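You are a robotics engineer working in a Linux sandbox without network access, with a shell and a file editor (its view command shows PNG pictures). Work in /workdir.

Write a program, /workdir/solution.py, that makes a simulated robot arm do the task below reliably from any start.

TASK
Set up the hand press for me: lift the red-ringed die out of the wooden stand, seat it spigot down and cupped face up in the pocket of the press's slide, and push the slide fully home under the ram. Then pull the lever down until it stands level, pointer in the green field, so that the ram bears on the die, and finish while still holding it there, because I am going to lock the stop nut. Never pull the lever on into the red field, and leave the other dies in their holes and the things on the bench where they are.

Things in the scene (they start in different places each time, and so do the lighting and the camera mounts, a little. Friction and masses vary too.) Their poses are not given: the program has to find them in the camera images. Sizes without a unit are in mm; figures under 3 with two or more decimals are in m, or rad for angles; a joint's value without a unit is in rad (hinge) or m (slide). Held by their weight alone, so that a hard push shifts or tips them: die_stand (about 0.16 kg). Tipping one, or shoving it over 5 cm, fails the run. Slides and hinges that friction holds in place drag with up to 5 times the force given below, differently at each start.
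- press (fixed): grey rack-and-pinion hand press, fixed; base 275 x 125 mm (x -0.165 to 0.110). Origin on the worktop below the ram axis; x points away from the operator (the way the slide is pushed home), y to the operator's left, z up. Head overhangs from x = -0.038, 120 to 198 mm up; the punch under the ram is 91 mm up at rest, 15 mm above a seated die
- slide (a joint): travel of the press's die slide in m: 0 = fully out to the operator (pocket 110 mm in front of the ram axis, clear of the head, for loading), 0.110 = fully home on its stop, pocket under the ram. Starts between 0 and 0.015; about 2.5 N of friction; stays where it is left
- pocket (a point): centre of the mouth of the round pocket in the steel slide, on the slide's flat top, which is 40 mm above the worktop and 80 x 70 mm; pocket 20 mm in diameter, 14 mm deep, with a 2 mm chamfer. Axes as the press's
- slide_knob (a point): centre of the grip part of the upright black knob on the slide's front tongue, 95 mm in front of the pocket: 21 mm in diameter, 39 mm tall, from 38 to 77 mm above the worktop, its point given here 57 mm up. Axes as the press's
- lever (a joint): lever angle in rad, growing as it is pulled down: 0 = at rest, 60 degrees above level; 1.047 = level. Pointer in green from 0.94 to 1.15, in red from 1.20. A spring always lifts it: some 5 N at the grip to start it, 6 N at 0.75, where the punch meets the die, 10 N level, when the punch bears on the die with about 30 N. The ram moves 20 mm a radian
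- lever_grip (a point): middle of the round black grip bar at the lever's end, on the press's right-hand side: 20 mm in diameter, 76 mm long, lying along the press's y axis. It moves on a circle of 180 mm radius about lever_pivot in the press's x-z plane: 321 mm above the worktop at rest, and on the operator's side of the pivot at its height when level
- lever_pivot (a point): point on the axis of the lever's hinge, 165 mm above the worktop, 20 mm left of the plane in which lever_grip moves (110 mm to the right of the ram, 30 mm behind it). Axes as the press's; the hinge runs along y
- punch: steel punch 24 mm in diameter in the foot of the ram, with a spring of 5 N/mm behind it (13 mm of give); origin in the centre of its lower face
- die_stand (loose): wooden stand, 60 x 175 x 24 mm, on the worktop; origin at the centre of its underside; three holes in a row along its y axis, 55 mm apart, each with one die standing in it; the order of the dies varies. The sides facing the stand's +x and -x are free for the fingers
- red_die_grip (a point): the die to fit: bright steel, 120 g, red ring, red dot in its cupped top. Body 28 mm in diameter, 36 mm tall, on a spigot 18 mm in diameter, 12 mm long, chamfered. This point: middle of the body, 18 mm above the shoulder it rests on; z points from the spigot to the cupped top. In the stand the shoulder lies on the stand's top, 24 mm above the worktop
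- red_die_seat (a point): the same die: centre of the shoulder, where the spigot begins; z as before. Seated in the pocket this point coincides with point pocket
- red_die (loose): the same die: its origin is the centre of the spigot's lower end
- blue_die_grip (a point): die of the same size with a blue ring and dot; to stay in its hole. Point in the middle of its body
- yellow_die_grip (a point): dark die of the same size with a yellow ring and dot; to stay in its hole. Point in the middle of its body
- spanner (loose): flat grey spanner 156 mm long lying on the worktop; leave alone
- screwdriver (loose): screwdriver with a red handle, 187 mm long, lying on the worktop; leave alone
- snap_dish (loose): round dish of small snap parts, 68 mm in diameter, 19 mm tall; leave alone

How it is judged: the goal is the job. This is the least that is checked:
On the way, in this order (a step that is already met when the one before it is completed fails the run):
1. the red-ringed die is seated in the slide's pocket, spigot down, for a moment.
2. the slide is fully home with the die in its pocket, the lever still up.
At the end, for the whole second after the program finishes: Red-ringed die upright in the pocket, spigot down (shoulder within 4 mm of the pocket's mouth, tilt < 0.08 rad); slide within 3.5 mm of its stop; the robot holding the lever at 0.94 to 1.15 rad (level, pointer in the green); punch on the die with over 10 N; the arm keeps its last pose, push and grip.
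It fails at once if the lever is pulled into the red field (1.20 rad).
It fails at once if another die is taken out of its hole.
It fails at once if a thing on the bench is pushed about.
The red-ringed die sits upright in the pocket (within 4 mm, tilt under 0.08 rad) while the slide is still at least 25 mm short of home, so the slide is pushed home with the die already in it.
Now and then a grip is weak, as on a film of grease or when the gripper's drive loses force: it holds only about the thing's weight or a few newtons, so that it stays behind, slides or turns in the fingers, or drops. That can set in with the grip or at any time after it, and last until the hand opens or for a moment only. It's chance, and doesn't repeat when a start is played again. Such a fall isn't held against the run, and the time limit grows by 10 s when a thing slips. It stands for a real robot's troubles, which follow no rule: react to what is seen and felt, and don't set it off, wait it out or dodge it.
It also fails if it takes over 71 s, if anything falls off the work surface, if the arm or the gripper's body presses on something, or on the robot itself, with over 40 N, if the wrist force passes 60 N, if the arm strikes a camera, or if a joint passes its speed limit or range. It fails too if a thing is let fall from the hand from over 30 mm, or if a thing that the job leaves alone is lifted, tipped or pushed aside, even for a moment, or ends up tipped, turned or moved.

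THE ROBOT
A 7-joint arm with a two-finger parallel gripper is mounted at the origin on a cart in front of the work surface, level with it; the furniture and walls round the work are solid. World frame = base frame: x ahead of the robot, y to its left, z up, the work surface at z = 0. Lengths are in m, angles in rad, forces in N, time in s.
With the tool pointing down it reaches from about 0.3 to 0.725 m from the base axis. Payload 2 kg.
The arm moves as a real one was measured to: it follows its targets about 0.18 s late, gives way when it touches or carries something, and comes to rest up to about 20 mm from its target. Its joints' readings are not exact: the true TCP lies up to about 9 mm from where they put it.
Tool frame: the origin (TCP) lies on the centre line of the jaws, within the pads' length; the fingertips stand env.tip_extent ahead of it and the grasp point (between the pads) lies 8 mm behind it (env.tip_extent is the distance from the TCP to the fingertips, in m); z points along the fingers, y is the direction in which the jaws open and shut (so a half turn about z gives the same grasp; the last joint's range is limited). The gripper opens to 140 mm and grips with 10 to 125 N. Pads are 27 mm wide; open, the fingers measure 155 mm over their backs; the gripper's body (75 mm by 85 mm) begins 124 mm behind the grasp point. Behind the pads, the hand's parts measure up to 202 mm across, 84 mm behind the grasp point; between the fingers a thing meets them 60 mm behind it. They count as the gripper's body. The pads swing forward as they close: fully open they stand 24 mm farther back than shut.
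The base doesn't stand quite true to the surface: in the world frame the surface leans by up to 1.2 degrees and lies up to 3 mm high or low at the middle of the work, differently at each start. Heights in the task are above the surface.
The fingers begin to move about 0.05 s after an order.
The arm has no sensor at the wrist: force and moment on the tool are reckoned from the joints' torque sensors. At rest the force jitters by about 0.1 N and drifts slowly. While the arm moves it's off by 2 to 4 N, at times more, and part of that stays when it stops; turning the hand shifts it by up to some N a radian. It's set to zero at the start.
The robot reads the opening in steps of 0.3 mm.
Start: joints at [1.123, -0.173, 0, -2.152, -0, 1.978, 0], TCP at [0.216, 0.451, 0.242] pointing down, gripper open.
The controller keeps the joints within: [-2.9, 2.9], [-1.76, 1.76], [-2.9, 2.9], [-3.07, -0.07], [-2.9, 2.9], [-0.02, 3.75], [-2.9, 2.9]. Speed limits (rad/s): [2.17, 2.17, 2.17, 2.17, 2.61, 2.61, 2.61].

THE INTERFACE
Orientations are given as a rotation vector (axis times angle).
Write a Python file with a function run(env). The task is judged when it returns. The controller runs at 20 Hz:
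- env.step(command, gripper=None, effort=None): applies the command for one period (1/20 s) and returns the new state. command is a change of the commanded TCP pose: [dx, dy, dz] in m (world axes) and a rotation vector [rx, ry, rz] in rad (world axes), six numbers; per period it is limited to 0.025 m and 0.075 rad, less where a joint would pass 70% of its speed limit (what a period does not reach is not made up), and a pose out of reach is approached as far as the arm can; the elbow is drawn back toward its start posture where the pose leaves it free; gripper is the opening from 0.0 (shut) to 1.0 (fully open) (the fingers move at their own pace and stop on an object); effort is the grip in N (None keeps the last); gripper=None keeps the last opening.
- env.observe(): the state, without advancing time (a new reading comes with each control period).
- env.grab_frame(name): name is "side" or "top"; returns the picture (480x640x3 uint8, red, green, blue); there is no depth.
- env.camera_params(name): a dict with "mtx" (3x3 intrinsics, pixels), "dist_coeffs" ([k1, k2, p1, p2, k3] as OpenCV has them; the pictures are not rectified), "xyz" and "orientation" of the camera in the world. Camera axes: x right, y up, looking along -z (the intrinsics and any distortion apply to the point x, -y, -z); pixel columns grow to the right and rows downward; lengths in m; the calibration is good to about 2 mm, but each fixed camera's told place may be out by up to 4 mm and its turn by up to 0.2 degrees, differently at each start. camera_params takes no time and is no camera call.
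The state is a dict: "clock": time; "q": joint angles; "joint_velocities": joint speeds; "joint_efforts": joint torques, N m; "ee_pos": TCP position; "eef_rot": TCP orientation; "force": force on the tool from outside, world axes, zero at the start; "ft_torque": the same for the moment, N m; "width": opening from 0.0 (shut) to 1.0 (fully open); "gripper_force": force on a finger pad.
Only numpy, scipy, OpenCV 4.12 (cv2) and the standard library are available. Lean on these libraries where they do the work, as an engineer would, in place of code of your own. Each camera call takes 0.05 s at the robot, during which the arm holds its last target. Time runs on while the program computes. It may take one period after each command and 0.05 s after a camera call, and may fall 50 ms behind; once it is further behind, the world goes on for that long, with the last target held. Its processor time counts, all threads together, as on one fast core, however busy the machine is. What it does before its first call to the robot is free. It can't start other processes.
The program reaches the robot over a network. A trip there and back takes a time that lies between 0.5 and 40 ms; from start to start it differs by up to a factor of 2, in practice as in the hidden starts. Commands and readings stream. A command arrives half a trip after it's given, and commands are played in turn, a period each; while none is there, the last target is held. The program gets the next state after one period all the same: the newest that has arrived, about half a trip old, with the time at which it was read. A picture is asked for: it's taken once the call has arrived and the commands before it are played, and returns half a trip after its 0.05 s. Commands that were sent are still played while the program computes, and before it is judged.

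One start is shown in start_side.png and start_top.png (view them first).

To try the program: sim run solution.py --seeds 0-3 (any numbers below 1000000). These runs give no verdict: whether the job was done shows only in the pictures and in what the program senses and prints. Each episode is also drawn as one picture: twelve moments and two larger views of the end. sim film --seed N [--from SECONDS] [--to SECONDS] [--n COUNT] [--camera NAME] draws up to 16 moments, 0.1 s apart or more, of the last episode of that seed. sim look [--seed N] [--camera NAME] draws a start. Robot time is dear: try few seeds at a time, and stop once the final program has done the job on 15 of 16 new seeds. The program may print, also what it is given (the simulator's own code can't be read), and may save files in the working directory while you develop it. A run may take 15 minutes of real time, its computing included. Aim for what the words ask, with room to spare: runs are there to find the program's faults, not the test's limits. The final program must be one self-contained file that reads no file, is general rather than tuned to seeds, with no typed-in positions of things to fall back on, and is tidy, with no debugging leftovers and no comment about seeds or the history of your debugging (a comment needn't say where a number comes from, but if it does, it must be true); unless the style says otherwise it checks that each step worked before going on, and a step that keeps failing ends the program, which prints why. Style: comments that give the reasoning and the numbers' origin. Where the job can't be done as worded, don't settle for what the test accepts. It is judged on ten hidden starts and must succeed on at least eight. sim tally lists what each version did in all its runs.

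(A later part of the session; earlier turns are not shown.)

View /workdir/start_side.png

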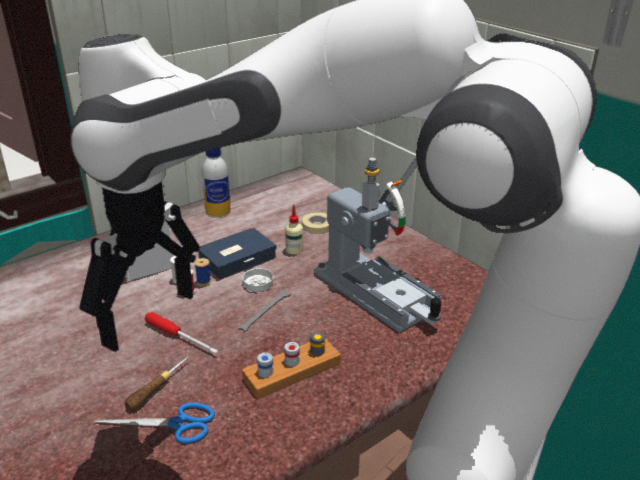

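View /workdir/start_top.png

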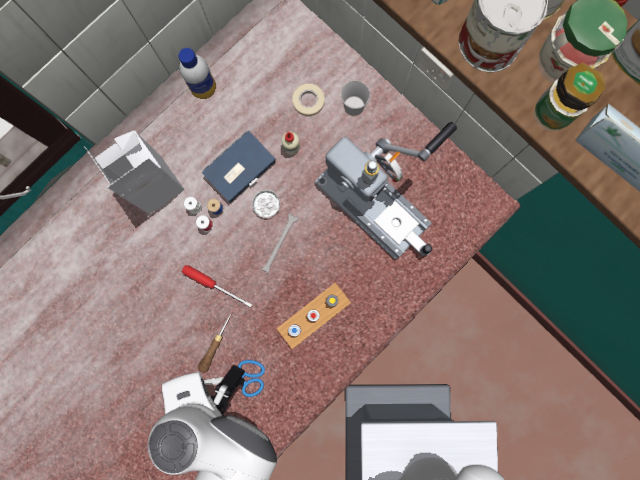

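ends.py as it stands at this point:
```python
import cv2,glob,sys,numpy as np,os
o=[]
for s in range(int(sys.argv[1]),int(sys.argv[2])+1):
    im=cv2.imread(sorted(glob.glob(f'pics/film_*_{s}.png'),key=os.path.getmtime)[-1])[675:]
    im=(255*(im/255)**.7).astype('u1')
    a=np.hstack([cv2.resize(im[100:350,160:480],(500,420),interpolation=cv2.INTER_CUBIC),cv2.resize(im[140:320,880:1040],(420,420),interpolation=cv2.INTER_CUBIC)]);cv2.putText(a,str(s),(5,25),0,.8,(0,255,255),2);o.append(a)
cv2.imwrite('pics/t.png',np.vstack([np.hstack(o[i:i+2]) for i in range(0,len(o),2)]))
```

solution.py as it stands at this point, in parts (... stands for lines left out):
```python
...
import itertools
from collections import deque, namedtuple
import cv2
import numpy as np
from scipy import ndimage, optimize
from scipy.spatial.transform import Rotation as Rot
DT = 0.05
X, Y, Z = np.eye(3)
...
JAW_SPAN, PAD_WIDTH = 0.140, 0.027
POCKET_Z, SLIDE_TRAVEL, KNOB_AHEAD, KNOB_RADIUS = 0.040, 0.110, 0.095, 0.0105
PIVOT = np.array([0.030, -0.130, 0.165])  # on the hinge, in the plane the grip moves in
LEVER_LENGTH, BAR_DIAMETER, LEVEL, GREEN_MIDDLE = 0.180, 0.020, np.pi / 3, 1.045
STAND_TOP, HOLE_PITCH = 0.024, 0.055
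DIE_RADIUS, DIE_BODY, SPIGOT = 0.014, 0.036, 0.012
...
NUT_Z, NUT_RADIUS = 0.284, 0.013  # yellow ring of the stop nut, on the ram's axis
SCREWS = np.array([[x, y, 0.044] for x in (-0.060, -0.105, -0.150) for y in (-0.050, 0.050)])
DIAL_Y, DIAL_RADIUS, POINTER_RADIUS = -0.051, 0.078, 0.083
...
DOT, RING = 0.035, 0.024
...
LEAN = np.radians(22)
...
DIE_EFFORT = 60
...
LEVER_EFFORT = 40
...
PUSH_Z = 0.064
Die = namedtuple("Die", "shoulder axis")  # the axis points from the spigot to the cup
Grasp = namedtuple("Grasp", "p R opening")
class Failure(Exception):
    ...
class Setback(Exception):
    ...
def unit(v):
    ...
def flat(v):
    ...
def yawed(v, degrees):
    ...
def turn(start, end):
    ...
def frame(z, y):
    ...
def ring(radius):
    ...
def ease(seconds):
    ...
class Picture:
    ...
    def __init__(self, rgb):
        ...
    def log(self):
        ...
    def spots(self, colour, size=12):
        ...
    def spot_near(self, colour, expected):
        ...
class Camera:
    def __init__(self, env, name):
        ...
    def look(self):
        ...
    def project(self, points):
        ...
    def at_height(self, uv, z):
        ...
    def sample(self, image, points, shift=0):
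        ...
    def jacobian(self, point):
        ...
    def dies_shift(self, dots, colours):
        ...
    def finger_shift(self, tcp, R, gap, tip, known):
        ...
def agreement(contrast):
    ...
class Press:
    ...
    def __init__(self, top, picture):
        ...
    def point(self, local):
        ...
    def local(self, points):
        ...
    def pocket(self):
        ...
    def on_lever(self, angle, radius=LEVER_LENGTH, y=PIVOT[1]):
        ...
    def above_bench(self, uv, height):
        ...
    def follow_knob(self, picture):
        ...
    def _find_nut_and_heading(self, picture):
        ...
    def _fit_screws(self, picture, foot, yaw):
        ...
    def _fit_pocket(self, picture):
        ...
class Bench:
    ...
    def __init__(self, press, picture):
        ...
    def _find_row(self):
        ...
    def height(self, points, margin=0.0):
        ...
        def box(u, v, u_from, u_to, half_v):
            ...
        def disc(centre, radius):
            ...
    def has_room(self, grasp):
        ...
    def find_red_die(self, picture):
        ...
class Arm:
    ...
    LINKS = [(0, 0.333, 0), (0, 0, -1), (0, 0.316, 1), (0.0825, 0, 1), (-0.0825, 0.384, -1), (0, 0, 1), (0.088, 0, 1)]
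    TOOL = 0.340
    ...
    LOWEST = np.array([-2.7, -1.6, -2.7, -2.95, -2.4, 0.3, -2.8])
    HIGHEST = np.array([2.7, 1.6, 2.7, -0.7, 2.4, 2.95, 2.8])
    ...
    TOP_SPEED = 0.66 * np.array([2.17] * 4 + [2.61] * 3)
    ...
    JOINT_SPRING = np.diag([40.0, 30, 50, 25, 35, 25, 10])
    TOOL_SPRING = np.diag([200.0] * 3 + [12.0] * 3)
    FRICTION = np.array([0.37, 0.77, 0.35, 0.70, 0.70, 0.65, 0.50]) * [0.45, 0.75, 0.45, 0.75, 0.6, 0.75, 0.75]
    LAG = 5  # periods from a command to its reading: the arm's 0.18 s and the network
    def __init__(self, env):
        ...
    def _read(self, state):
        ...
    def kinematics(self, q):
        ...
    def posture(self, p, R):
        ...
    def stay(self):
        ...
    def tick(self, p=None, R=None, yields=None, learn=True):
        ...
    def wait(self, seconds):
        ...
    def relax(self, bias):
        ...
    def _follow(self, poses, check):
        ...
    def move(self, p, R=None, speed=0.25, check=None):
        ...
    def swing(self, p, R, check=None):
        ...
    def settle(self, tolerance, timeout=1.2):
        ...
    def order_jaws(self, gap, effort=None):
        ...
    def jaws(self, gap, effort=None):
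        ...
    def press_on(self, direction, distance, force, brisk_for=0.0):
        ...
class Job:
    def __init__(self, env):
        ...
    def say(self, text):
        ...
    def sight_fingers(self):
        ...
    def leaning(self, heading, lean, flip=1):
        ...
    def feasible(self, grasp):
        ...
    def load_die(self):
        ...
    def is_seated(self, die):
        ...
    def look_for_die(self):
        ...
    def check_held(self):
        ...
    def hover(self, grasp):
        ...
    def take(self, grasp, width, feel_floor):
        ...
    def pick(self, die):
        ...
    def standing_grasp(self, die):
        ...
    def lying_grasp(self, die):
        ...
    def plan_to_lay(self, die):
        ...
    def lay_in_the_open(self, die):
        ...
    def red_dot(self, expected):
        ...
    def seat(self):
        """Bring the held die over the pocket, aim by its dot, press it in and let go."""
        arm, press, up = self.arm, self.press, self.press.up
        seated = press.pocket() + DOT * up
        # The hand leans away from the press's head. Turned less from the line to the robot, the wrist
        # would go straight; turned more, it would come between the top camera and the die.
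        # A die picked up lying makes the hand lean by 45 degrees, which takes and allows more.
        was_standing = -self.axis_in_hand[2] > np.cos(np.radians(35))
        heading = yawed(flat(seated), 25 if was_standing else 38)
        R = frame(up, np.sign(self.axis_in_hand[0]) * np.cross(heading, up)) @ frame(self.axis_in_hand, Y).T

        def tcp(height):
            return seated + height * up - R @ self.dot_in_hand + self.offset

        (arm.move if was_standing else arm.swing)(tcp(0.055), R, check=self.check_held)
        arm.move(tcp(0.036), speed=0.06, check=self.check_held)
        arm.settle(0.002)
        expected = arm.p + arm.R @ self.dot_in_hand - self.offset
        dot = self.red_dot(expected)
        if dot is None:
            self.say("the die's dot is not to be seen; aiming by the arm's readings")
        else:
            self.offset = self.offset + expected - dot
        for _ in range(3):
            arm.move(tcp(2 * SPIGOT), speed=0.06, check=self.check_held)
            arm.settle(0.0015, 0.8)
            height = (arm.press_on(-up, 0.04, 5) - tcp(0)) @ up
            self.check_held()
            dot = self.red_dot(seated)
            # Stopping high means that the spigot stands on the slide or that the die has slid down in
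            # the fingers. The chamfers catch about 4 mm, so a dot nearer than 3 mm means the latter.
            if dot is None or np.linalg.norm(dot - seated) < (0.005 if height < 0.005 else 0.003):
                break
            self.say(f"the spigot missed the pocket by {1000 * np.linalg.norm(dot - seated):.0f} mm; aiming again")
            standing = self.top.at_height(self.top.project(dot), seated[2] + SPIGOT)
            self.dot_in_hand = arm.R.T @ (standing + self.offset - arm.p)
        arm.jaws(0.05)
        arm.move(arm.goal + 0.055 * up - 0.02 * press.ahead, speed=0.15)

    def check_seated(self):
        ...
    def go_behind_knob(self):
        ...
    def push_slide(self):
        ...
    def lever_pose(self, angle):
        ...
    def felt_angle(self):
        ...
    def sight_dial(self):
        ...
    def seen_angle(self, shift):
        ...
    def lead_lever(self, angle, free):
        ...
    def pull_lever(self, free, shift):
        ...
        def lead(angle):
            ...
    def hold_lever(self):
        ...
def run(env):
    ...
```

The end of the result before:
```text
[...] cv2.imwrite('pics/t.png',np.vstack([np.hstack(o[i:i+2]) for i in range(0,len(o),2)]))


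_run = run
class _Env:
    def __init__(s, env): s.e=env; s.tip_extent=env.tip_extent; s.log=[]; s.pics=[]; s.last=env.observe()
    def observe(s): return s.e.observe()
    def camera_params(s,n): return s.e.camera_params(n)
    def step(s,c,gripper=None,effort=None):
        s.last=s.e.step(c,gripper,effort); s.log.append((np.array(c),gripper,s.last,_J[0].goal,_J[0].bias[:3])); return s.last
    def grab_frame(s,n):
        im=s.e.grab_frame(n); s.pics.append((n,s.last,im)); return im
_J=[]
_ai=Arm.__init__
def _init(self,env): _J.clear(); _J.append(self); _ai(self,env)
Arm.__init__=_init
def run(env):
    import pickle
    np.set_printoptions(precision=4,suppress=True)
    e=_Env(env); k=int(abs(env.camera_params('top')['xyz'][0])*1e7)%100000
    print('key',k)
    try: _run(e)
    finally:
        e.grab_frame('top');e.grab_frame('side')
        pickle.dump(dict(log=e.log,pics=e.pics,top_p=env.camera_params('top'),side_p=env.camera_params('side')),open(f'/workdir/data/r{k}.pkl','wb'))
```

```bash
cd /workdir && sed -n 297,702p solution.py
```

```text
            centre, yaw = centre + shifts[i], yaw + swing * steps[j]
        if score.max() < 0.28:  # a true fit scores 0.4 to 0.5
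            raise Failure("the screws on the press's rails are not to be seen")
        return centre, yaw

    def _fit_pocket(self, picture):
        """The slide's travel, from the pocket's chamfer: a thin dark ring in the bright slide."""
        travels = np.arange(-0.004, 0.020, 0.00025)
        mouths = self.point(np.outer(travels - SLIDE_TRAVEL, X) + POCKET_Z * Z)[:, None]
        log = picture.log()
        score = agreement(self.top.sample(log, mouths + ring(0.0145)) - self.top.sample(log, mouths + ring(0.0105)))
        if score.max() < 0.18:  # a true fit scores 0.3 to 0.4
            raise Failure("the slide's pocket is not to be seen")
        return travels[score.argmax()]


class Bench:
    """The stand with its dies, and what stands how high around it."""

    def __init__(self, press, picture):
        self.press, self.top, self.first = press, press.top, picture
        self.dots, self.row = self._find_row()
        self.centre = self.dots.mean(0)
        self.hole = self.dots[0] - DOT * press.up

    def _find_row(self):
        """The red, blue and yellow dots that lie in a row at the holes' pitch, and the row's direction."""
        places = [[self.press.above_bench(uv, STAND_TOP + DOT) for uv, _ in self.first.spots(colour)]
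                  for colour in ("red", "blue", "yellow")]
        for three in map(np.array, itertools.product(*places)):
            spread = three - three.mean(0)
            if np.abs(spread).max() < 1.2 * HOLE_PITCH:
                row = np.linalg.svd(spread)[2][0]
                ideal = np.outer([-HOLE_PITCH, 0, HOLE_PITCH], row)
                if np.abs(spread[np.argsort(spread @ row)] - ideal).max() < 0.003:
                    return three, row * np.sign(row @ (self.press.origin - three[0]))
        raise Failure("the row of three dies is not to be seen in the top picture")

    def height(self, points, margin=0.0):
        """How far above the worktop things reach under each point, their outlines grown by margin."""
        x, y, _ = self.press.local(points).T
        along, across = (points - self.centre) @ self.row, (points - self.centre) @ np.cross(Z, self.row)
        pocket = self.press.slide - SLIDE_TRAVEL

        def box(u, v, u_from, u_to, half_v):
            return (u > u_from - margin) & (u < u_to + margin) & (np.abs(v) < half_v + margin)

        def disc(centre, radius):
            return np.linalg.norm(flat(points - centre), axis=-1) < radius + margin

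        # The first that applies counts. Sizes from the description; rails and bed from the pictures.
        parts = [(box(x, y, -0.038, 0.110, 0.058), 0.300),  # head, ram and dial
                 (disc(self.press.point([pocket - KNOB_AHEAD, 0, 0]), 0.013), 0.077),
                 (disc(self.dots[1], DIE_RADIUS) | disc(self.dots[2], DIE_RADIUS), STAND_TOP + DIE_BODY),
                 (box(x, np.abs(y) - 0.049, -0.165, 0, 0.012), 0.044),  # rails
                 (box(x, y, pocket - 0.040, pocket + 0.040, 0.037), POCKET_Z),
                 (box(x, y, pocket - KNOB_AHEAD, pocket, 0.012), 0.032),  # tongue
                 (box(x, y, -0.165, 0.110, 0.0625), 0.020),  # bed
                 (box(along, across, -0.0875, 0.0875, 0.030), STAND_TOP)]
        return np.select(*zip(*parts), default=0.0)

    def has_room(self, grasp):
        """Whether the open hand fits there, clear of press, stand, other dies and steel tools."""
        # Its outline as (half width, stand-off from the pad, place along the tool), tip to wrist.
        sections = [(0.0135, 0.0, 0.008), (0.0135, 0.007, 0.008), (0.0135, 0.010, -0.025), (0.018, 0.025, -0.055),
                    (0.018, 0.050, -0.092), (0.038, 0.020, -0.132), (0.050, 0.030, -0.230), (0.070, 0.060, -0.300),
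                    (0.090, 0.070, -0.370)]
        hand = np.array([[i * w, j * (grasp.opening / 2 + out), z]
                         for w, out, z in sections for i in (-1, 0, 1) for j in (-1, 1)])
        points = grasp.p + hand @ grasp.R.T
        heights = self.press.local(points)[:, 2]
        tips = points[(heights < 0.012) & (self.height(points, 0.008) == 0)]
        on_tool = len(tips) and (self.top.sample(self.first.saturation, tips) < 0.11).any()
        return not on_tool and (heights > self.height(points, 0.002) - 0.001).all()

    def find_red_die(self, picture):
        """The red die wherever it has come to rest: a round dot if it stands, a stripe if it lies."""
        press, top = self.press, self.top
        now, before = (cv2.dilate(p.red, np.ones((3, 3), np.uint8)) for p in (picture, self.first))
        found = []
        for uv, spread in picture.spots("red", size=16):
            rough = press.above_bench(uv, STAND_TOP + DOT)
            at_hole = np.linalg.norm(rough - self.dots[0]) < 0.02
            pixel = round(uv[1]), round(uv[0])
            is_new = now[pixel] > max(0.42, before[pixel] + 0.08)  # the worktop's own red is about 0.3
            if (is_new or at_hole) and np.linalg.norm(rough - (self.centre + press.pocket()) / 2) < 0.35:
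                steel = (top.sample(picture.saturation, rough + ring(0.009)) < 0.2).mean()
                found.append((steel, uv, spread))
        steel, uv, spread = max(found, key=lambda f: f[0], default=(0, None, None))
        if steel < 0.3:
            raise Failure("the red die is lost: it is not to be seen from above")
        (narrow, wide), directions = np.linalg.eigh(spread)
        if wide < 4 * narrow:
            for socket in (self.hole, press.pocket()):
                shoulder = top.at_height(uv, socket[2] + DOT) - DOT * press.up
                if np.linalg.norm(shoulder - socket) < 0.003:
                    return Die(shoulder, press.up)
            floor = self.height(press.above_bench(uv, 0.06)[None])[0]
            return Die(press.above_bench(uv, floor + SPIGOT + DOT) - DOT * press.up, press.up)
        floor = self.height(press.above_bench(uv, 0.04)[None])[0]
        crest = press.above_bench(uv, floor + 1.8 * DIE_RADIUS)  # the mean height of the visible half ring
        axis = unit(np.cross(top.at_height(uv + directions[:, 1], crest[2]) - crest, press.up))
        # The ring is 12 mm from the cup and 36 mm from the spigot's end: see on which side steel goes on.
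        change = np.minimum(np.abs(picture.log() - self.first.log()), 0.3) - 2 * picture.saturation
        beyond = np.outer(np.linspace(0.016, 0.032, 9), axis)
        if top.sample(change, crest + beyond).mean() > top.sample(change, crest - beyond).mean():
            axis = -axis
        return Die(crest - 0.8 * DIE_RADIUS * press.up - RING * axis, axis)


# ---------------------------------------------------------------------------------------- moving

class Arm:
    """Follows a goal pose to a mm or two, where the bare arm sticks 5 to 10 mm short of it."""

    # The Franka Panda's Denavit-Hartenberg table (a, d, quarter turns of twist) and the distance
    # from its last joint to this gripper's TCP; they reproduce the poses that the arm reports.
    LINKS = [(0, 0.333, 0), (0, 0, -1), (0, 0.316, 1), (0.0825, 0, 1), (-0.0825, 0.384, -1), (0, 0, 1), (0.088, 0, 1)]
    TOOL = 0.340
    # The joints' ranges with room to spare; the sixth stops short of pi, where the wrist is straight.
    LOWEST = np.array([-2.7, -1.6, -2.7, -2.95, -2.4, 0.3, -2.8])
    HIGHEST = np.array([2.7, 1.6, 2.7, -0.7, 2.4, 2.95, 2.8])
    # The controller drops what exceeds 70 % of the speed limits, so commands stay just under that.
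    TOP_SPEED = 0.66 * np.array([2.17] * 4 + [2.61] * 3)
    # The arm acts like springs that pull against dry friction in each joint. The joint springs are
    # assumed; the tool spring and the friction (N m) come from a fit to recorded moves. Only part of
    # the friction is made up for, because too much would make the arm hunt.
    JOINT_SPRING = np.diag([40.0, 30, 50, 25, 35, 25, 10])
    TOOL_SPRING = np.diag([200.0] * 3 + [12.0] * 3)
    FRICTION = np.array([0.37, 0.77, 0.35, 0.70, 0.70, 0.65, 0.50]) * [0.45, 0.75, 0.45, 0.75, 0.6, 0.75, 0.75]
    LAG = 5  # periods from a command to its reading: the arm's 0.18 s and the network

    def __init__(self, env):
        self.env = env
        self._read(env.observe())
        self.felt = self.force  # smoothed
        self.sent, self.sent_R = self.p, self.R
        self.opening = self.effort = None
        self.bias = np.zeros(6)  # what the steady load (sag, the die, the lever) takes
        self.goal_R = self.R
        self.stay()

    def _read(self, state):
        self.p = np.array(state["ee_pos"])
        self.R = Rot.from_rotvec(state["eef_rot"]).as_matrix()
        self.q = np.array(state["q"])
        self.force = np.array(state["force"])
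        self.gap = state["width"] * JAW_SPAN
        self.clock = state["clock"]

    def kinematics(self, q):
        """The TCP's position, orientation and Jacobian."""
        R, p, joints = np.eye(3), np.zeros(3), []
        for (a, d, twist), angle in zip(self.LINKS, q):
            c, s, straight = np.cos(angle), np.sin(angle), 1 - abs(twist)
            p = p + R @ [a, -twist * d, straight * d]
            R = R @ [[c, -s, 0], [s * straight, c * straight, -twist], [s * twist, c * twist, straight]]
            joints.append((R[:, 2], p))
        axes, places = np.array(joints).transpose(1, 0, 2)
        p = p + self.TOOL * R[:, 2]
        return p, R, np.hstack([np.cross(axes, p - places), axes]).T

    def posture(self, p, R):
        """Joint angles for a pose, the elbow up as the controller keeps it; None if out of reach."""
        q = np.array([np.arctan2(p[1], p[0]), 0.2, 0, -2.0, 0, 2.2, 0])
        q[6] = turn(self.kinematics(q)[1], R) @ -Z
        free = [0, 1, 3, 4, 5, 6]
        for _ in range(30):
            at, at_R, J = self.kinematics(q)
            error = np.r_[p - at, turn(at_R, R)]
            if np.abs(error).max() < 0.001:
                q[6] = (q[6] + np.pi) % (2 * np.pi) - np.pi
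                return q if ((q > self.LOWEST) & (q < self.HIGHEST)).all() else None
            step = np.linalg.lstsq(J[:, free], error, rcond=None)[0]
            q[free] += step / max(1, np.abs(step).max() / 0.4)
        return None

    def stay(self):
        """Make the place the hand has got to its goal."""
        self.goal = self.p
        self.past = deque([(self.goal, self.goal_R)] * self.LAG, maxlen=self.LAG)

    def tick(self, p=None, R=None, yields=None, learn=True):
        """One period toward a goal. Errors along yields are let be; learn=False freezes the bias."""
        p = self.goal if p is None else p
        R = self.goal_R if R is None else R
        due, due_R = self.past[0]
        error = np.r_[due - self.p, turn(self.R, due_R)]
        if yields is not None:
            error[:3] -= (error[:3] @ yields) * yields
        velocity = np.r_[p - self.goal, turn(self.goal_R, R)] / DT
        J = self.kinematics(self.q)[2]
        inverse = np.linalg.pinv(J)
        # Stretch the springs by each joint's friction in the direction in which that joint has to go.
        # These gains were chosen on the fitted model, for the smallest error without hunting.
        sense = np.clip(inverse @ (error + 0.18 * velocity) / 0.005, -1, 1)
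        friction = J @ np.linalg.solve(self.JOINT_SPRING + J.T @ self.TOOL_SPRING @ J, self.FRICTION * sense)
        if learn:  # hardly at speed, where the error is mostly one of timing
            haste = np.linalg.norm(self.past[1][0] - due) / DT / 0.08
            self.bias = self.bias + 0.07 * error / (1 + haste ** 2)
        extra = self.bias + friction + 0.3 * error
        self.goal, self.goal_R = p, R
        self.past.append((p, R))
        step = np.r_[p + extra[:3] - self.sent, turn(self.sent_R, Rot.from_rotvec(extra[3:]).as_matrix() @ R)]
        step /= max(1, np.linalg.norm(step[:3]) / 0.024, np.linalg.norm(step[3:]) / 0.074,
                    np.abs(inverse @ step / DT / self.TOP_SPEED).max())
        self.sent, self.sent_R = self.sent + step[:3], Rot.from_rotvec(step[3:]).as_matrix() @ self.sent_R
        self._read(self.env.step(step, self.opening, self.effort))
        self.felt = self.felt + 0.4 * (self.force - self.felt)

    def wait(self, seconds):
        for _ in range(round(seconds / DT)):
            self.tick(learn=False)

    def relax(self, bias):
        """Stop pushing: stay here, with the bias of a free hand."""
        self.bias = bias
        self.stay()
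        self.wait(0.25)

    def _follow(self, poses, check):
        # Turning the hand shifts the force reading by up to about 12 N; much more is a collision.
        free = self.felt
        for pose in poses:
            self.tick(*pose)
            if np.linalg.norm(self.felt - free) > 22:
                self.goal_R = self.R
                self.relax(np.zeros(6))
                raise Setback("the hand ran into something")
            if check:
                check()

    def move(self, p, R=None, speed=0.25, check=None):
        """Go in a straight line, turning the short way; speed is the peak."""
        start, start_R = self.goal, self.goal_R
        spin = np.zeros(3) if R is None else turn(start_R, R)
        seconds = np.pi / 2 * max(np.linalg.norm(p - start) / speed, np.linalg.norm(spin) / 0.85, 0.3)
        self._follow(((start + u * (p - start), Rot.from_rotvec(u * spin).as_matrix() @ start_R)
                      for u in ease(seconds)), check)

    def swing(self, p, R, check=None):
        """Like move, but turning as the joints would, which keeps a large turn within their ranges."""
        start, first, last = self.goal, self.posture(self.goal, self.goal_R), self.posture(p, R)
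        if first is None or last is None:
            return self.move(p, R, check=check)
        seconds = np.pi / 2 * max(np.linalg.norm(p - start) / 0.3, np.abs(last - first).max() / 1.3, 0.3)
        self._follow(((start + u * (p - start), self.kinematics(first + u * (last - first))[1])
                      for u in ease(seconds)), check)

    def settle(self, tolerance, timeout=1.2):
        close = 0
        for _ in range(int(timeout / DT)):
            self.tick()
            close = close + 1 if np.linalg.norm(self.goal - self.p) < tolerance else 0
            if close == 3:
                return

    def order_jaws(self, gap, effort=None):
        self.opening, self.effort = gap / JAW_SPAN, effort

    def jaws(self, gap, effort=None):
        """Order an opening and wait until the fingers have stopped (they read in 0.3 mm steps)."""
        self.order_jaws(gap, effort)
        gaps = []
        while len(gaps) < 5 or (abs(gaps[-1] - gaps[-3]) > 0.0004 and len(gaps) < 40):
            self.wait(DT)
            gaps.append(self.gap)

    def press_on(self, direction, distance, force, brisk_for=0.0):
        """Go on until the hand stands still against this force, then relax; tell where it got to.

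        It creeps, but for the first brisk_for m. The arm gives some 2 mm per N, so force builds slowly.
        """
        start, free, free_bias = self.p, self.felt, self.bias
        trail = deque([-1.0] * 5 + [0.0], maxlen=6)
        while trail[-1] < distance and (self.goal - self.p) @ direction < 0.07:
            speed = 0.07 if trail[-1] < brisk_for else 0.025
            self.tick(self.goal + direction * speed * DT, yields=direction)
            trail.append((self.p - start) @ direction)
            stalled = trail[-1] - trail[0] < 0.0012
            if (free - self.felt) @ direction > (force if stalled else force + 5):
                break
        reached = self.p
        self.relax(free_bias)
        return reached


# --------------------------------------------------------------------------------------- the job

class Job:
    def __init__(self, env):
        self.tip = env.tip_extent
        self.arm = Arm(env)
        self.lookout = self.arm.p, self.arm.R  # from the start pose the arm hides none of the work
        self.top, self.side = Camera(env, "top"), Camera(env, "side")
        picture = self.top.look()
        self.press = Press(self.top, picture)
        self.bench = Bench(self.press, picture)
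        # The shift that makes the side camera agree with the top one about the dies.
        self.side_shift = self.side.dies_shift(self.bench.dots, ("red", "blue", "yellow"))
        self.offset = np.zeros(3)
        self.held_width = 2 * DIE_RADIUS
        self.dot_in_hand = self.axis_in_hand = self.give = None

    def say(self, text):
        print(f"{self.arm.clock:5.1f} s  {text}")

    def sight_fingers(self):
        """Correct the offset by where the cameras see the fingertips."""
        arm = self.arm
        tcp = arm.p - self.offset
        tip = self.tip - 0.024 * (arm.gap / JAW_SPAN) ** 2.5  # the pads swing back on an arc, 24 mm in all
        rows, shifts = [30 * np.eye(3)], [np.zeros(3)]  # a weak pull to no change, for what is not seen
        for camera, known in ((self.top, np.zeros(2)), (self.side, self.side_shift)):
            shift = None if known is None else camera.finger_shift(tcp, arm.R, arm.gap, tip, known)
            if shift is not None:
                rows.append(camera.jacobian(tcp))
                shifts.append(shift)
            elif camera is self.top:
                return self.say("the fingertips are unclear from above; going by the arm's readings")
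        self.offset = self.offset - np.linalg.lstsq(np.vstack(rows), np.concatenate(shifts), rcond=None)[0]
        self.offset[2] = np.clip(self.offset[2], -0.010, 0.010)  # more than the readings' 9 mm is a misreading

    def leaning(self, heading, lean, flip=1):
        """The hand with its fingers pointing down and toward heading, and its jaws level."""
        up = self.press.up
        right = unit(np.cross(heading, up))
        return frame(np.sin(lean) * np.cross(up, right) - np.cos(lean) * up, flip * right)

    def feasible(self, grasp):
        return (self.bench.has_room(grasp) and self.arm.posture(grasp.p, grasp.R) is not None
                and self.arm.posture(grasp.p + 0.08 * Z, grasp.R) is not None)

    # ---- step 1: the die into the pocket

    def load_die(self):
        """Seat the die, fetching it again from wherever it ends up if it slips."""
        die = Die(self.bench.hole, self.press.up)
        self.hover(self.standing_grasp(die)._replace(opening=0.060))  # tips well apart, to be seen clearly
        self.sight_fingers()
        for _ in range(4):
            try:
                if not self.is_seated(die):
                    self.pick(die)
                    self.seat()
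                self.go_behind_knob()
                self.check_seated()
                return self.say("the red die is seated")
            except Setback as why:
                self.say(f"{why}; looking for the die")
                die = self.look_for_die()
        raise Failure("the red die could not be seated in four tries")

    def is_seated(self, die):
        return np.linalg.norm(die.shoulder - self.press.pocket()) < 0.003

    def look_for_die(self):
        arm = self.arm
        arm.relax(arm.bias)
        arm.jaws(min(max(arm.gap, self.held_width) + 0.02, JAW_SPAN))  # let go of whatever it may be
        arm.move(flat(arm.goal) + max(arm.goal[2], 0.16) * Z)  # over the knob and the other dies
        arm.swing(*self.lookout)
        picture = self.top.look()
        self.press.follow_knob(picture)
        return self.bench.find_red_die(picture)

    def check_held(self):
        # The pads read 1 to 3 mm under a thing's size, the more the harder they squeeze.
        if not -0.006 < self.arm.gap - self.held_width < 0.003:
            raise Setback("the die is not between the fingers")

    def hover(self, grasp):
        """Go over a grasp, with the fingertips above both it and the dies in the stand."""
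        rise = max(0.095 - self.press.local(grasp.p)[2], 0.05)
        self.arm.order_jaws(grasp.opening)
        self.arm.swing(grasp.p + rise * self.press.up + self.offset, grasp.R)
        self.arm.settle(0.002)

    def take(self, grasp, width, feel_floor):
        """Come down on a grasp and close on a thing this wide; feel_floor finds the height by touch."""
        arm, up = self.arm, self.press.up
        self.hover(grasp)
        if feel_floor:
            arm.move(grasp.p + 0.012 * up + self.offset, speed=0.07)
            arm.settle(0.002, 0.6)
            floor = arm.press_on(-up, 0.02, 4)
            arm.move(grasp.p + self.offset + ((floor - grasp.p - self.offset) @ up + 0.0025) * up)
        else:
            arm.move(grasp.p + self.offset, speed=0.07)
        arm.settle(0.0012)
        arm.jaws(0, DIE_EFFORT)
        self.held_width = width
        self.check_held()
        arm.stay()

    def pick(self, die):
        """Take the die so that it can be held upright, and lift it clear."""
        arm, up = self.arm, self.press.up
        standing = die.axis @ up > 0.5
        if standing:
            grasp = self.standing_grasp(die)
        else:
            if self.lying_grasp(die) is None:
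                die = self.lay_in_the_open(die)
            grasp = self.lying_grasp(die)
            if grasp is None:
```

```bash
cd /workdir && cp solution.py v12_solution.bak && python3 - <<'E'
s=open('solution.py').read()
s=s.replace("""        # The hand leans away from the press's head. Turned less from the line to the robot, the wrist
        # would go straight; turned more, it would come between the top camera and the die.
""","""        # The hand leans away from the press's head. Turned less from the line to the robot, the wrist
        # would go straight and a finger hide the dot; turned more, the forearm would hide it.
""")
s=s.replace("25 if was_standing else 38","31 if was_standing else 38")
open('solution.py','w').write(s)
E
cat solution.py wrap.py tail.py > dev.py; sim run dev.py --seeds 212
```

```text
seed 212: ran (20.68 s)
  peaks (forces smoothed over 0.04 s; joint_speed as a share of its limit): {'wrist_N': 9.03, 'joint_speed': 0.72}
  printed:
    key 56953
    [ 0.0049 -0.0011  0.0075] [1. 1.] [-0.0124  0.0058  0.9999]
    [ 0.0015 -0.0017  0.0075]
seed 212 drawn, picture: /workdir/pics/film_92_212.png
1 run
```

```bash
cd /workdir && sim run solution.py --seeds 300-307 && python3 ends.py 300 307; sim tally solution.py | tail -2
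```

```text
seed 300: ran (34.65 s, 0.15 s of it while the program computed)
  peaks (forces smoothed over 0.04 s; joint_speed as a share of its limit): {'wrist_N': 21.98, 'joint_speed': 0.72}
  printed:
     19.4 s  the red die is seated
     23.1 s  the slide is home (seen +0.7 mm from its stop)
     33.2 s  holding the lever at 1.03 rad by its pointer (hand: 1.04 rad, 13 N)
seed 301: ran (33.28 s, 0.17 s of it while the program computed)
  peaks (forces smoothed over 0.04 s; joint_speed as a share of its limit): {'wrist_N': 21.07, 'joint_speed': 0.72}
  printed:
     18.5 s  the red die is seated
     22.1 s  the slide is home (seen -0.3 mm from its stop)
     31.9 s  holding the lever at 1.03 rad by its pointer (hand: 1.06 rad, 16 N)
seed 302: ran (32.85 s, 0.17 s of it while the program computed)
  peaks (forces smoothed over 0.04 s; joint_speed as a share of its limit): {'wrist_N': 21.87, 'joint_speed': 0.72}
  printed:
     17.4 s  the red die is seated
     21.4 s  the slide is home (seen +0.5 mm from its stop)
     31.5 s  holding the lever at 1.03 rad by its pointer (hand: 1.03 rad, 13 N)
seed 303: ran (33.67 s, 0.08 s of it while the program computed)
  peaks (forces smoothed over 0.04 s; joint_speed as a share of its limit): {'wrist_N': 20.11, 'joint_speed': 0.71}
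  printed:
     18.6 s  the red die is seated
     22.4 s  the slide is home (seen -0.0 mm from its stop)
     32.3 s  holding the lever at 1.03 rad by its pointer (hand: 1.05 rad, 13 N)
seed 304: ran (34.52 s, 0.05 s of it while the program computed)
  peaks (forces smoothed over 0.04 s; joint_speed as a share of its limit): {'wrist_N': 21.47, 'joint_speed': 0.72}
  printed:
     18.8 s  the red die is seated
     23.0 s  the slide is home (seen +1.0 mm from its stop)
     33.1 s  holding the lever at 1.04 rad by its pointer (hand: 1.06 rad, 14 N)
seed 305: ran (33.42 s)
  peaks (forces smoothed over 0.04 s; joint_speed as a share of its limit): {'wrist_N': 19.72, 'joint_speed': 0.72}
  printed:
     17.9 s  the red die is seated
     22.1 s  the slide is home (seen +0.5 mm from its stop)
     32.0 s  holding the lever at 1.04 rad by its pointer (hand: 1.06 rad, 13 N)
seed 306: ran (33.54 s)
  peaks (forces smoothed over 0.04 s; joint_speed as a share of its limit): {'wrist_N': 20.5, 'joint_speed': 0.72}
  printed:
     18.1 s  the red die is seated
     22.0 s  the slide is home (seen -0.0 mm from its stop)
     32.2 s  holding the lever at 1.03 rad by feel (hand: 1.03 rad, 14 N)
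seed 307: ran (32.84 s, 0.05 s of it while the program computed)
  peaks (forces smoothed over 0.04 s; joint_speed as a share of its limit): {'wrist_N': 20.05, 'joint_speed': 0.72}
  printed:
     17.7 s  the red die is seated
     21.7 s  the slide is home (seen -0.0 mm from its stop)
     31.5 s  holding the lever at 1.03 rad by its pointer (hand: 1.05 rad, 13 N)
seed 300 drawn, picture: /workdir/pics/film_100_300.png
seed 301 drawn, picture: /workdir/pics/film_100_301.png
seed 302 drawn, picture: /workdir/pics/film_100_302.png
seed 303 drawn, picture: /workdir/pics/film_100_303.png
seed 304 drawn, picture: /workdir/pics/film_100_304.png
seed 305 drawn, picture: /workdir/pics/film_100_305.png
seed 306 drawn, picture: /workdir/pics/film_100_306.png
seed 307 drawn, picture: /workdir/pics/film_100_307.png
8 run
version 14, dev.py: 1 runs, on seeds 212; peak wrist force 9 N, highest fall 0 mm, largest shift of a thing to be left alone 0 mm
version 15, solution.py as it stands: 8 runs, on seeds 300-307; peak wrist force 22 N, highest fall 0 mm, largest shift of a thing to be left alone 4 mm
```

View /workdir/pics/t.png

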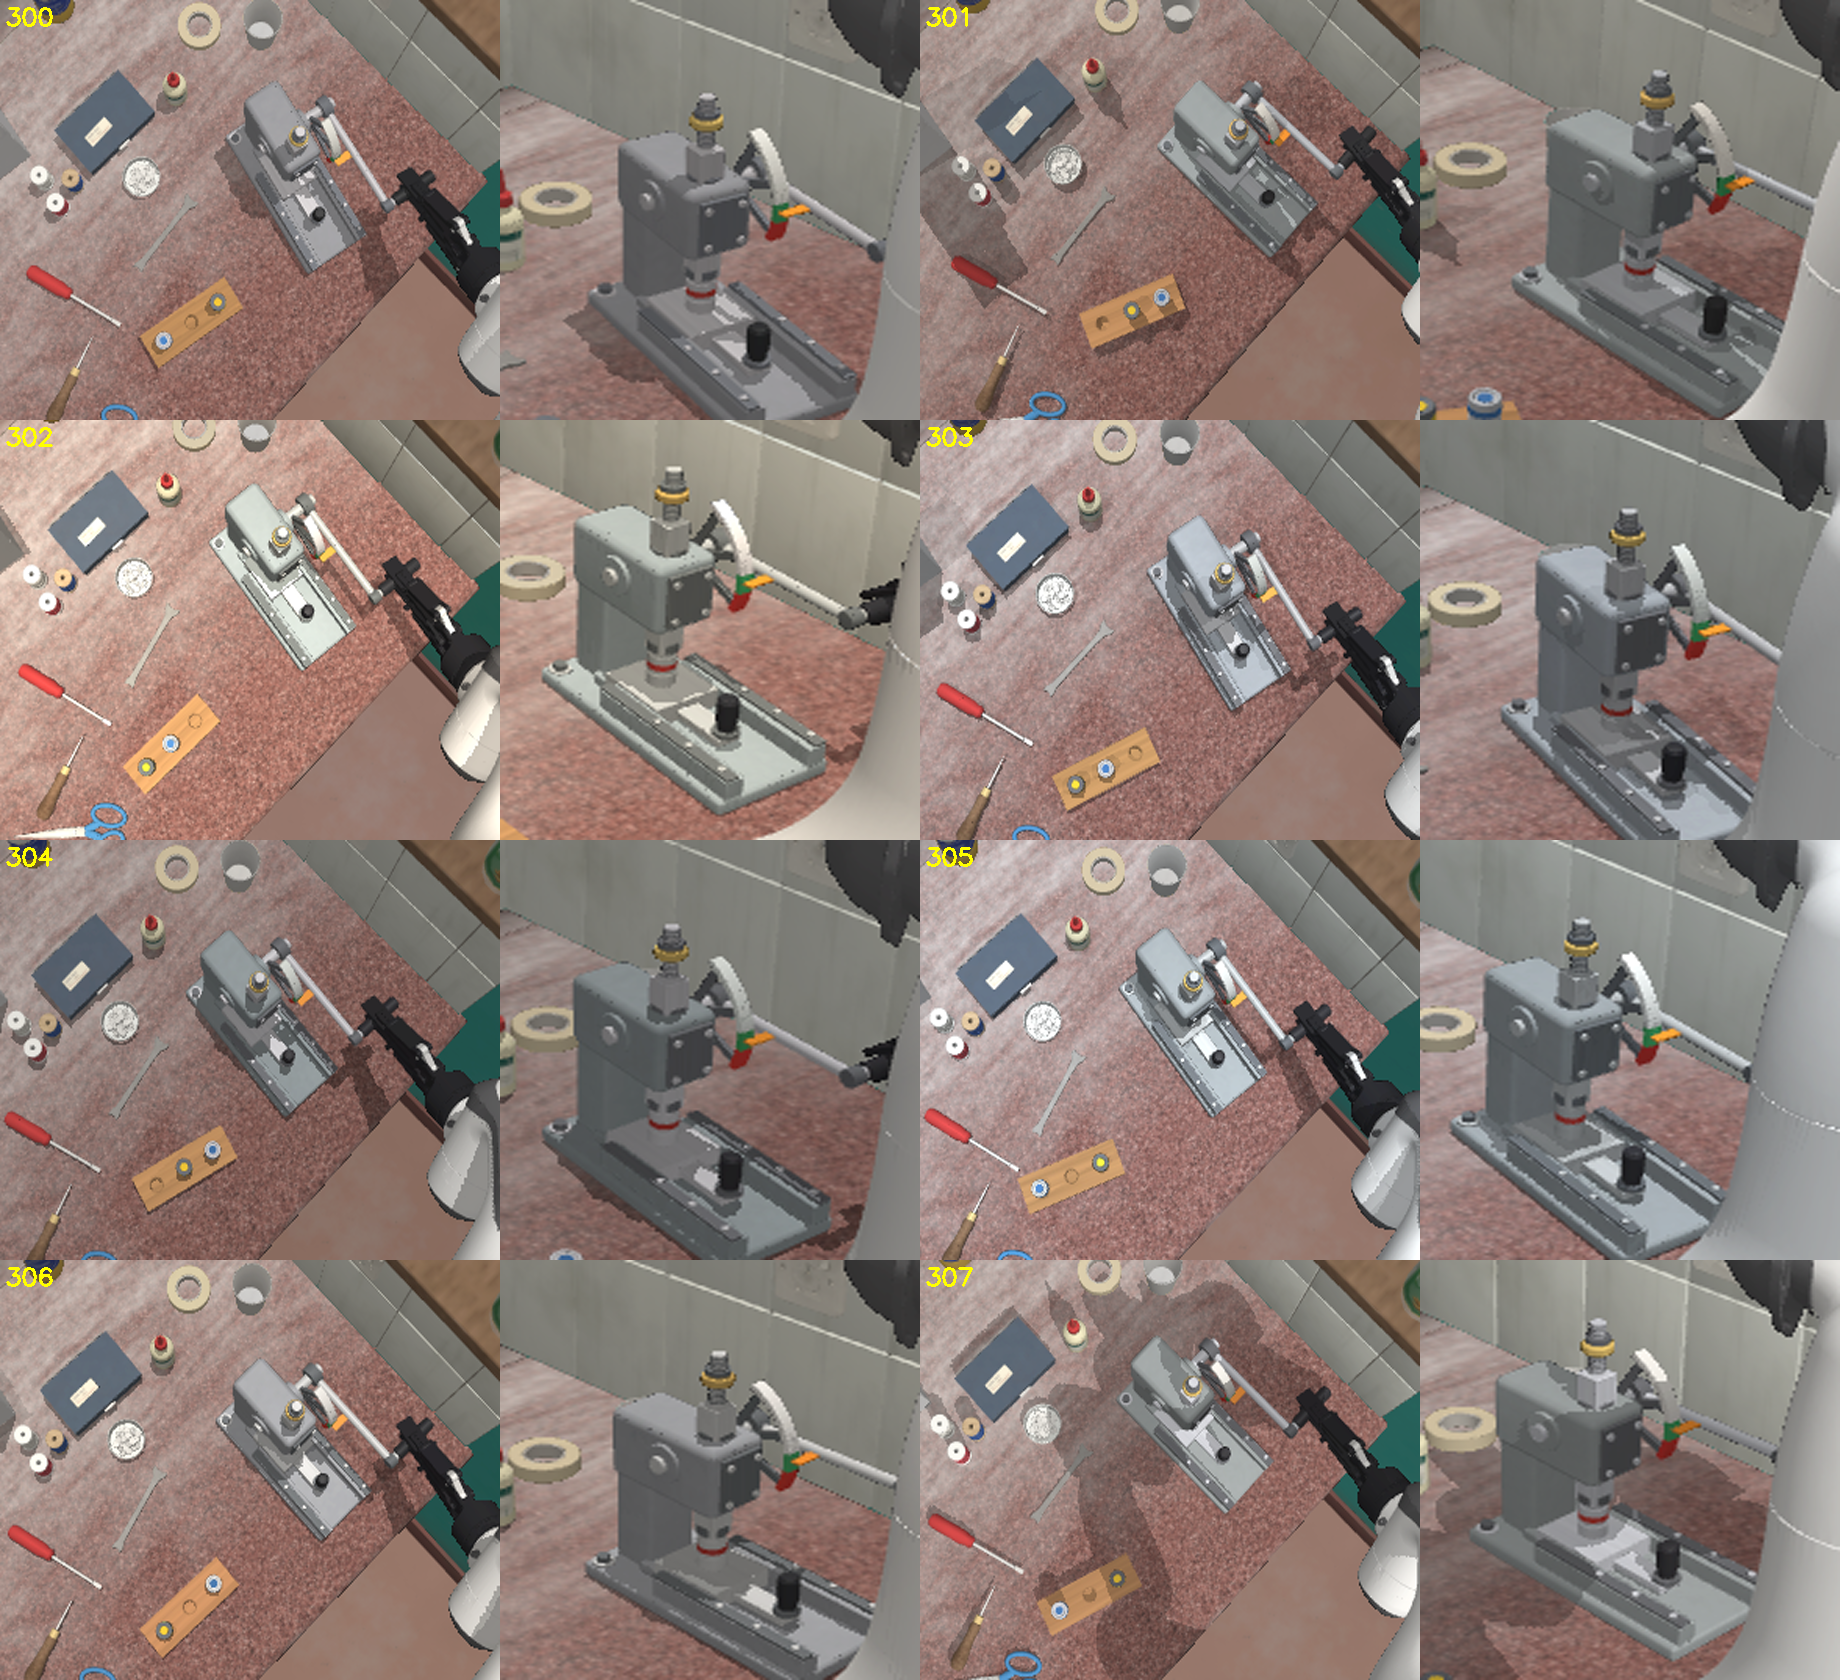

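```bash
cd /workdir && sim run solution.py --seeds 308-315 && python3 ends.py 308 315; sim tally solution.py | tail -1
```

```text
seed 308: ran (33.41 s, 0.94 s of it while the program computed)
  peaks (forces smoothed over 0.04 s; joint_speed as a share of its limit): {'wrist_N': 22.25, 'joint_speed': 0.72}
  printed:
     17.9 s  the red die is seated
     22.1 s  the slide is home (seen +0.5 mm from its stop)
     32.0 s  holding the lever at 1.03 rad by its pointer (hand: 1.03 rad, 14 N)
seed 309: ran (35.07 s, 0.67 s of it while the program computed)
  peaks (forces smoothed over 0.04 s; joint_speed as a share of its limit): {'wrist_N': 21.79, 'joint_speed': 0.72}
  printed:
     19.2 s  the red die is seated
     23.0 s  the slide is home (seen -0.0 mm from its stop)
     33.7 s  holding the lever at 1.03 rad by its pointer (hand: 1.06 rad, 15 N)
seed 310: ran (35.54 s, 1.12 s of it while the program computed)
  peaks (forces smoothed over 0.04 s; joint_speed as a share of its limit): {'wrist_N': 23.43, 'joint_speed': 0.72}
  printed:
     19.7 s  the red die is seated
     23.4 s  the slide is home (seen -0.3 mm from its stop)
     34.1 s  holding the lever at 1.03 rad by its pointer (hand: 1.05 rad, 13 N)
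seed 311: ran (34.97 s, 0.86 s of it while the program computed)
  peaks (forces smoothed over 0.04 s; joint_speed as a share of its limit): {'wrist_N': 22.36, 'joint_speed': 0.71}
  printed:
     19.8 s  the red die is seated
     23.6 s  the slide is home (seen +0.2 mm from its stop)
     33.6 s  holding the lever at 1.03 rad by its pointer (hand: 1.05 rad, 14 N)
seed 312: ran (32.78 s, 0.06 s of it while the program computed)
  peaks (forces smoothed over 0.04 s; joint_speed as a share of its limit): {'wrist_N': 20.73, 'joint_speed': 0.72}
  printed:
     17.1 s  the red die is seated
     20.9 s  the slide is home (seen +0.7 mm from its stop)
     31.4 s  holding the lever at 1.04 rad by its pointer (hand: 1.06 rad, 14 N)
seed 313: ran (34.08 s, 0.05 s of it while the program computed)
  peaks (forces smoothed over 0.04 s; joint_speed as a share of its limit): {'wrist_N': 21.7, 'joint_speed': 0.71}
  printed:
     18.7 s  the red die is seated
     22.7 s  the slide is home (seen +0.2 mm from its stop)
     32.7 s  holding the lever at 1.03 rad by its pointer (hand: 1.06 rad, 12 N)
seed 314: ran (34.6 s, 0.15 s of it while the program computed)
  peaks (forces smoothed over 0.04 s; joint_speed as a share of its limit): {'wrist_N': 18.61, 'joint_speed': 0.72}
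  printed:
     17.7 s  the red die is seated
     21.6 s  the slide is home (seen +1.0 mm from its stop)
     33.2 s  holding the lever at 1.04 rad by its pointer (hand: 1.02 rad, 15 N)
seed 315: ran (34.79 s, 0.27 s of it while the program computed)
  peaks (forces smoothed over 0.04 s; joint_speed as a share of its limit): {'wrist_N': 21.15, 'joint_speed': 0.72}
  printed:
     19.2 s  the red die is seated
     23.1 s  the slide is home (seen -0.3 mm from its stop)
     33.4 s  holding the lever at 1.04 rad by its pointer (hand: 1.03 rad, 13 N)
seed 308 drawn, picture: /workdir/pics/film_108_308.png
seed 309 drawn, picture: /workdir/pics/film_108_309.png
seed 310 drawn, picture: /workdir/pics/film_108_310.png
seed 311 drawn, picture: /workdir/pics/film_108_311.png
seed 312 drawn, picture: /workdir/pics/film_108_312.png
seed 313 drawn, picture: /workdir/pics/film_108_313.png
seed 314 drawn, picture: /workdir/pics/film_108_314.png
seed 315 drawn, picture: /workdir/pics/film_108_315.png
8 run
version 15, solution.py as it stands: 16 runs, on seeds 300-315; peak wrist force 23 N, highest fall 0 mm, largest shift of a thing to be left alone 4 mm
```

View /workdir/pics/t.png

```bash
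cd /workdir && awk 'length>120' solution.py | wc -l; grep -nE "seed|open\(|pickle|imwrite|TODO|debug" solution.py; grep -nE "^(import|from)" solution.py; python3 -m pyflakes solution.py 2>&1 | head
```

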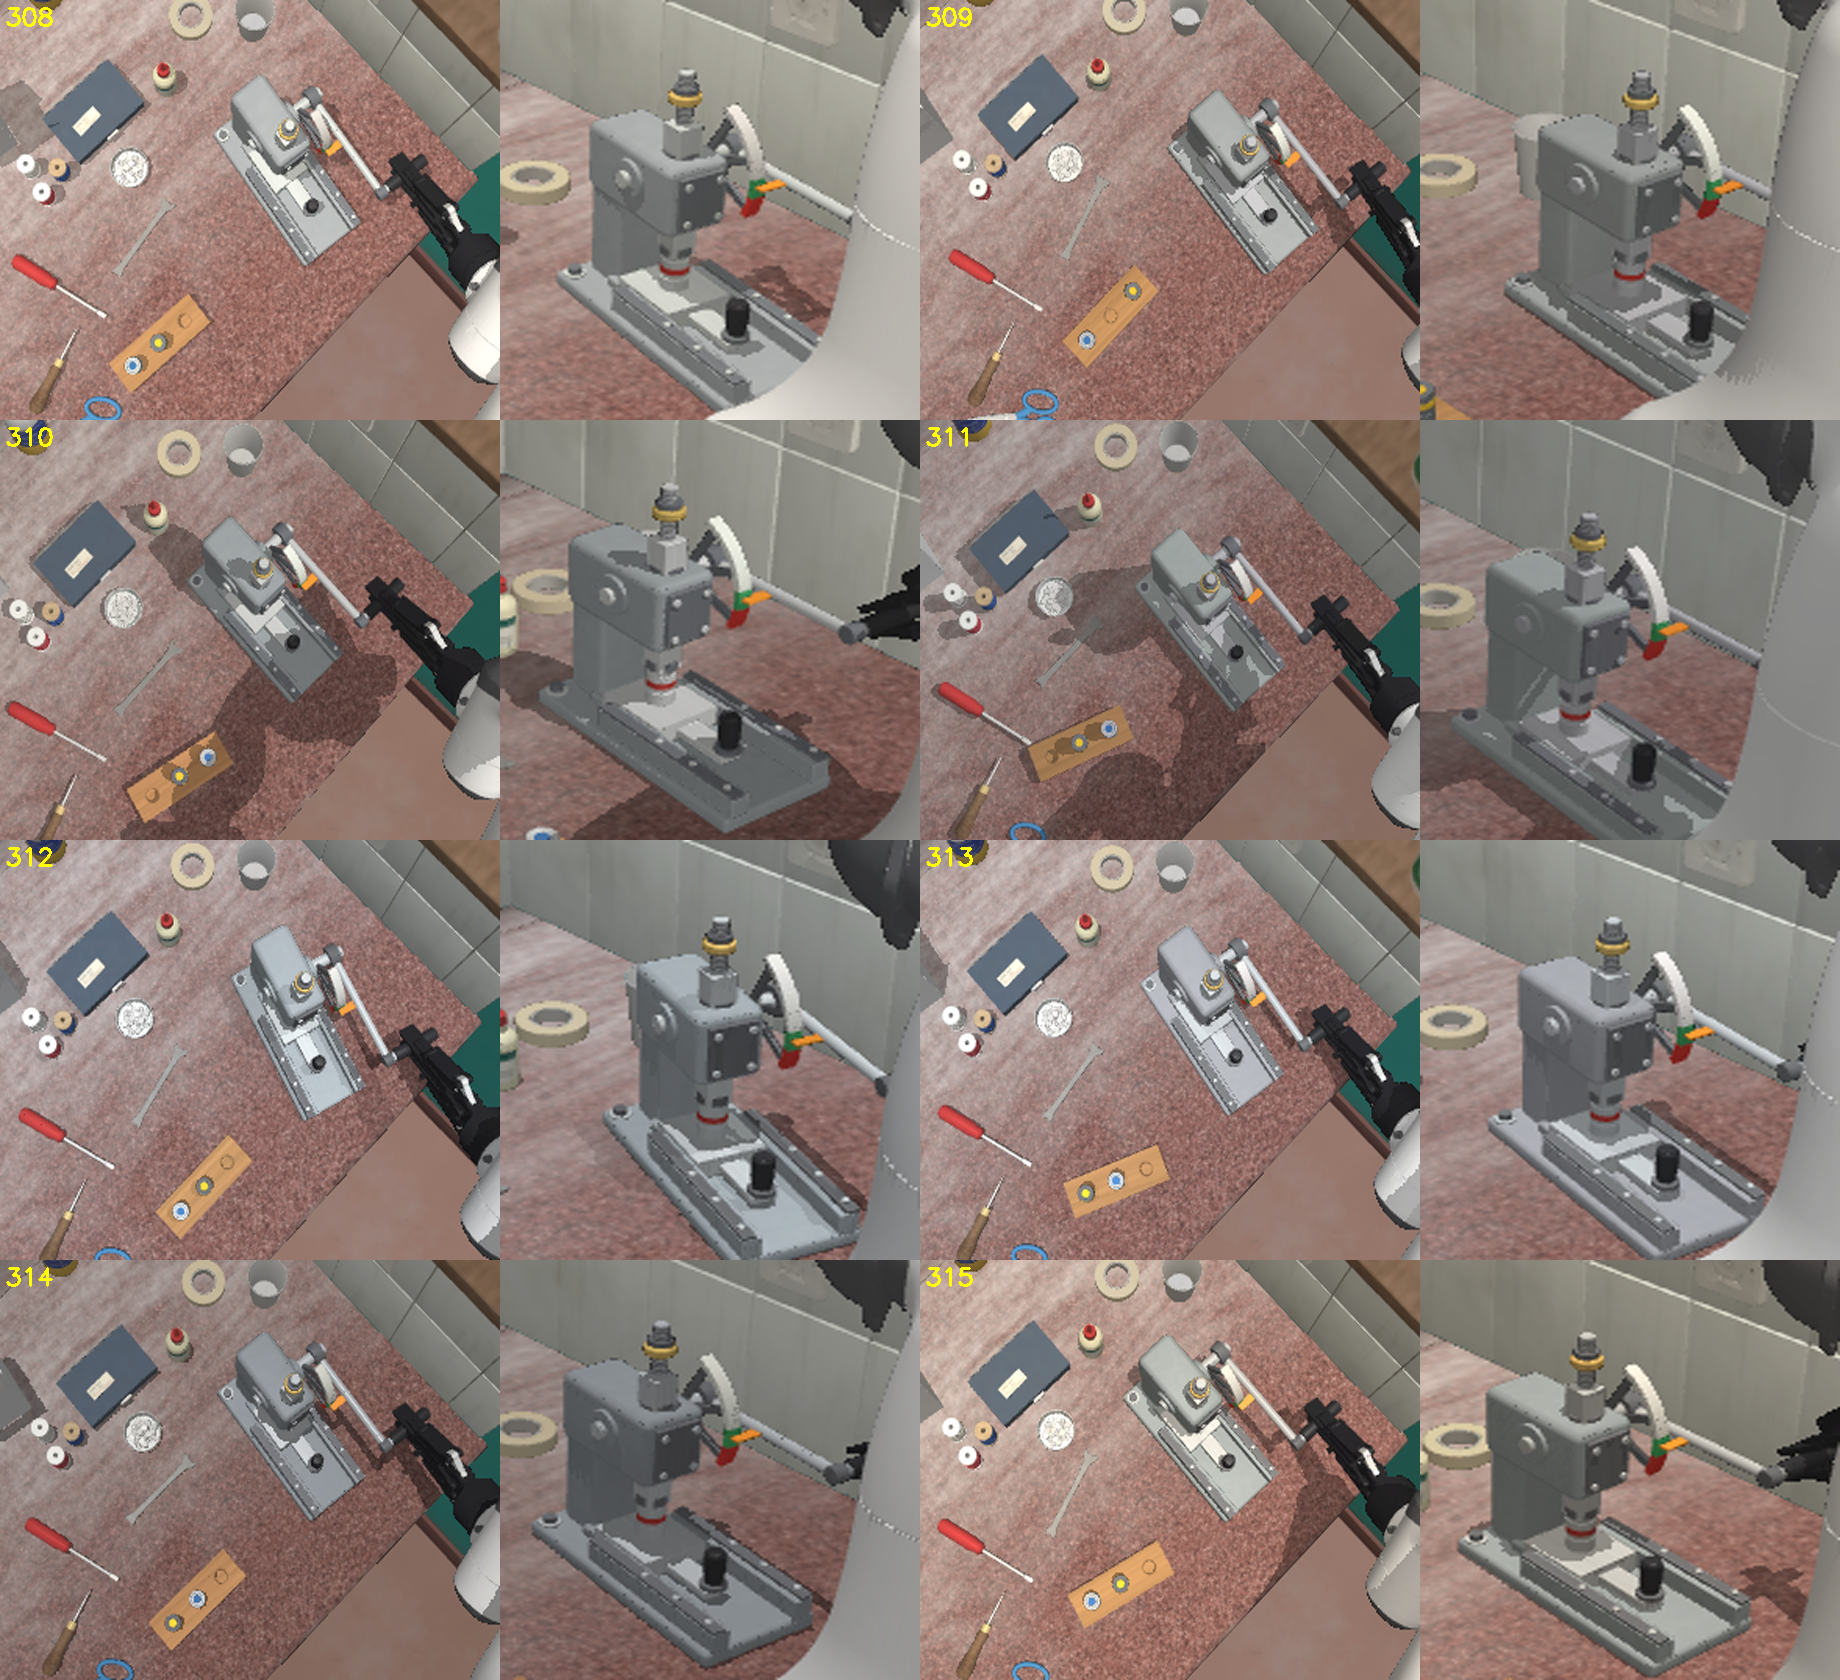

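```text
0
700:                die = self.lay_in_the_open(die)
754:    def lay_in_the_open(self, die):
11:import itertools
12:from collections import deque, namedtuple
14:import cv2
15:import numpy as np
16:from scipy import ndimage, optimize
17:from scipy.spatial.transform import Rotation as Rot
```

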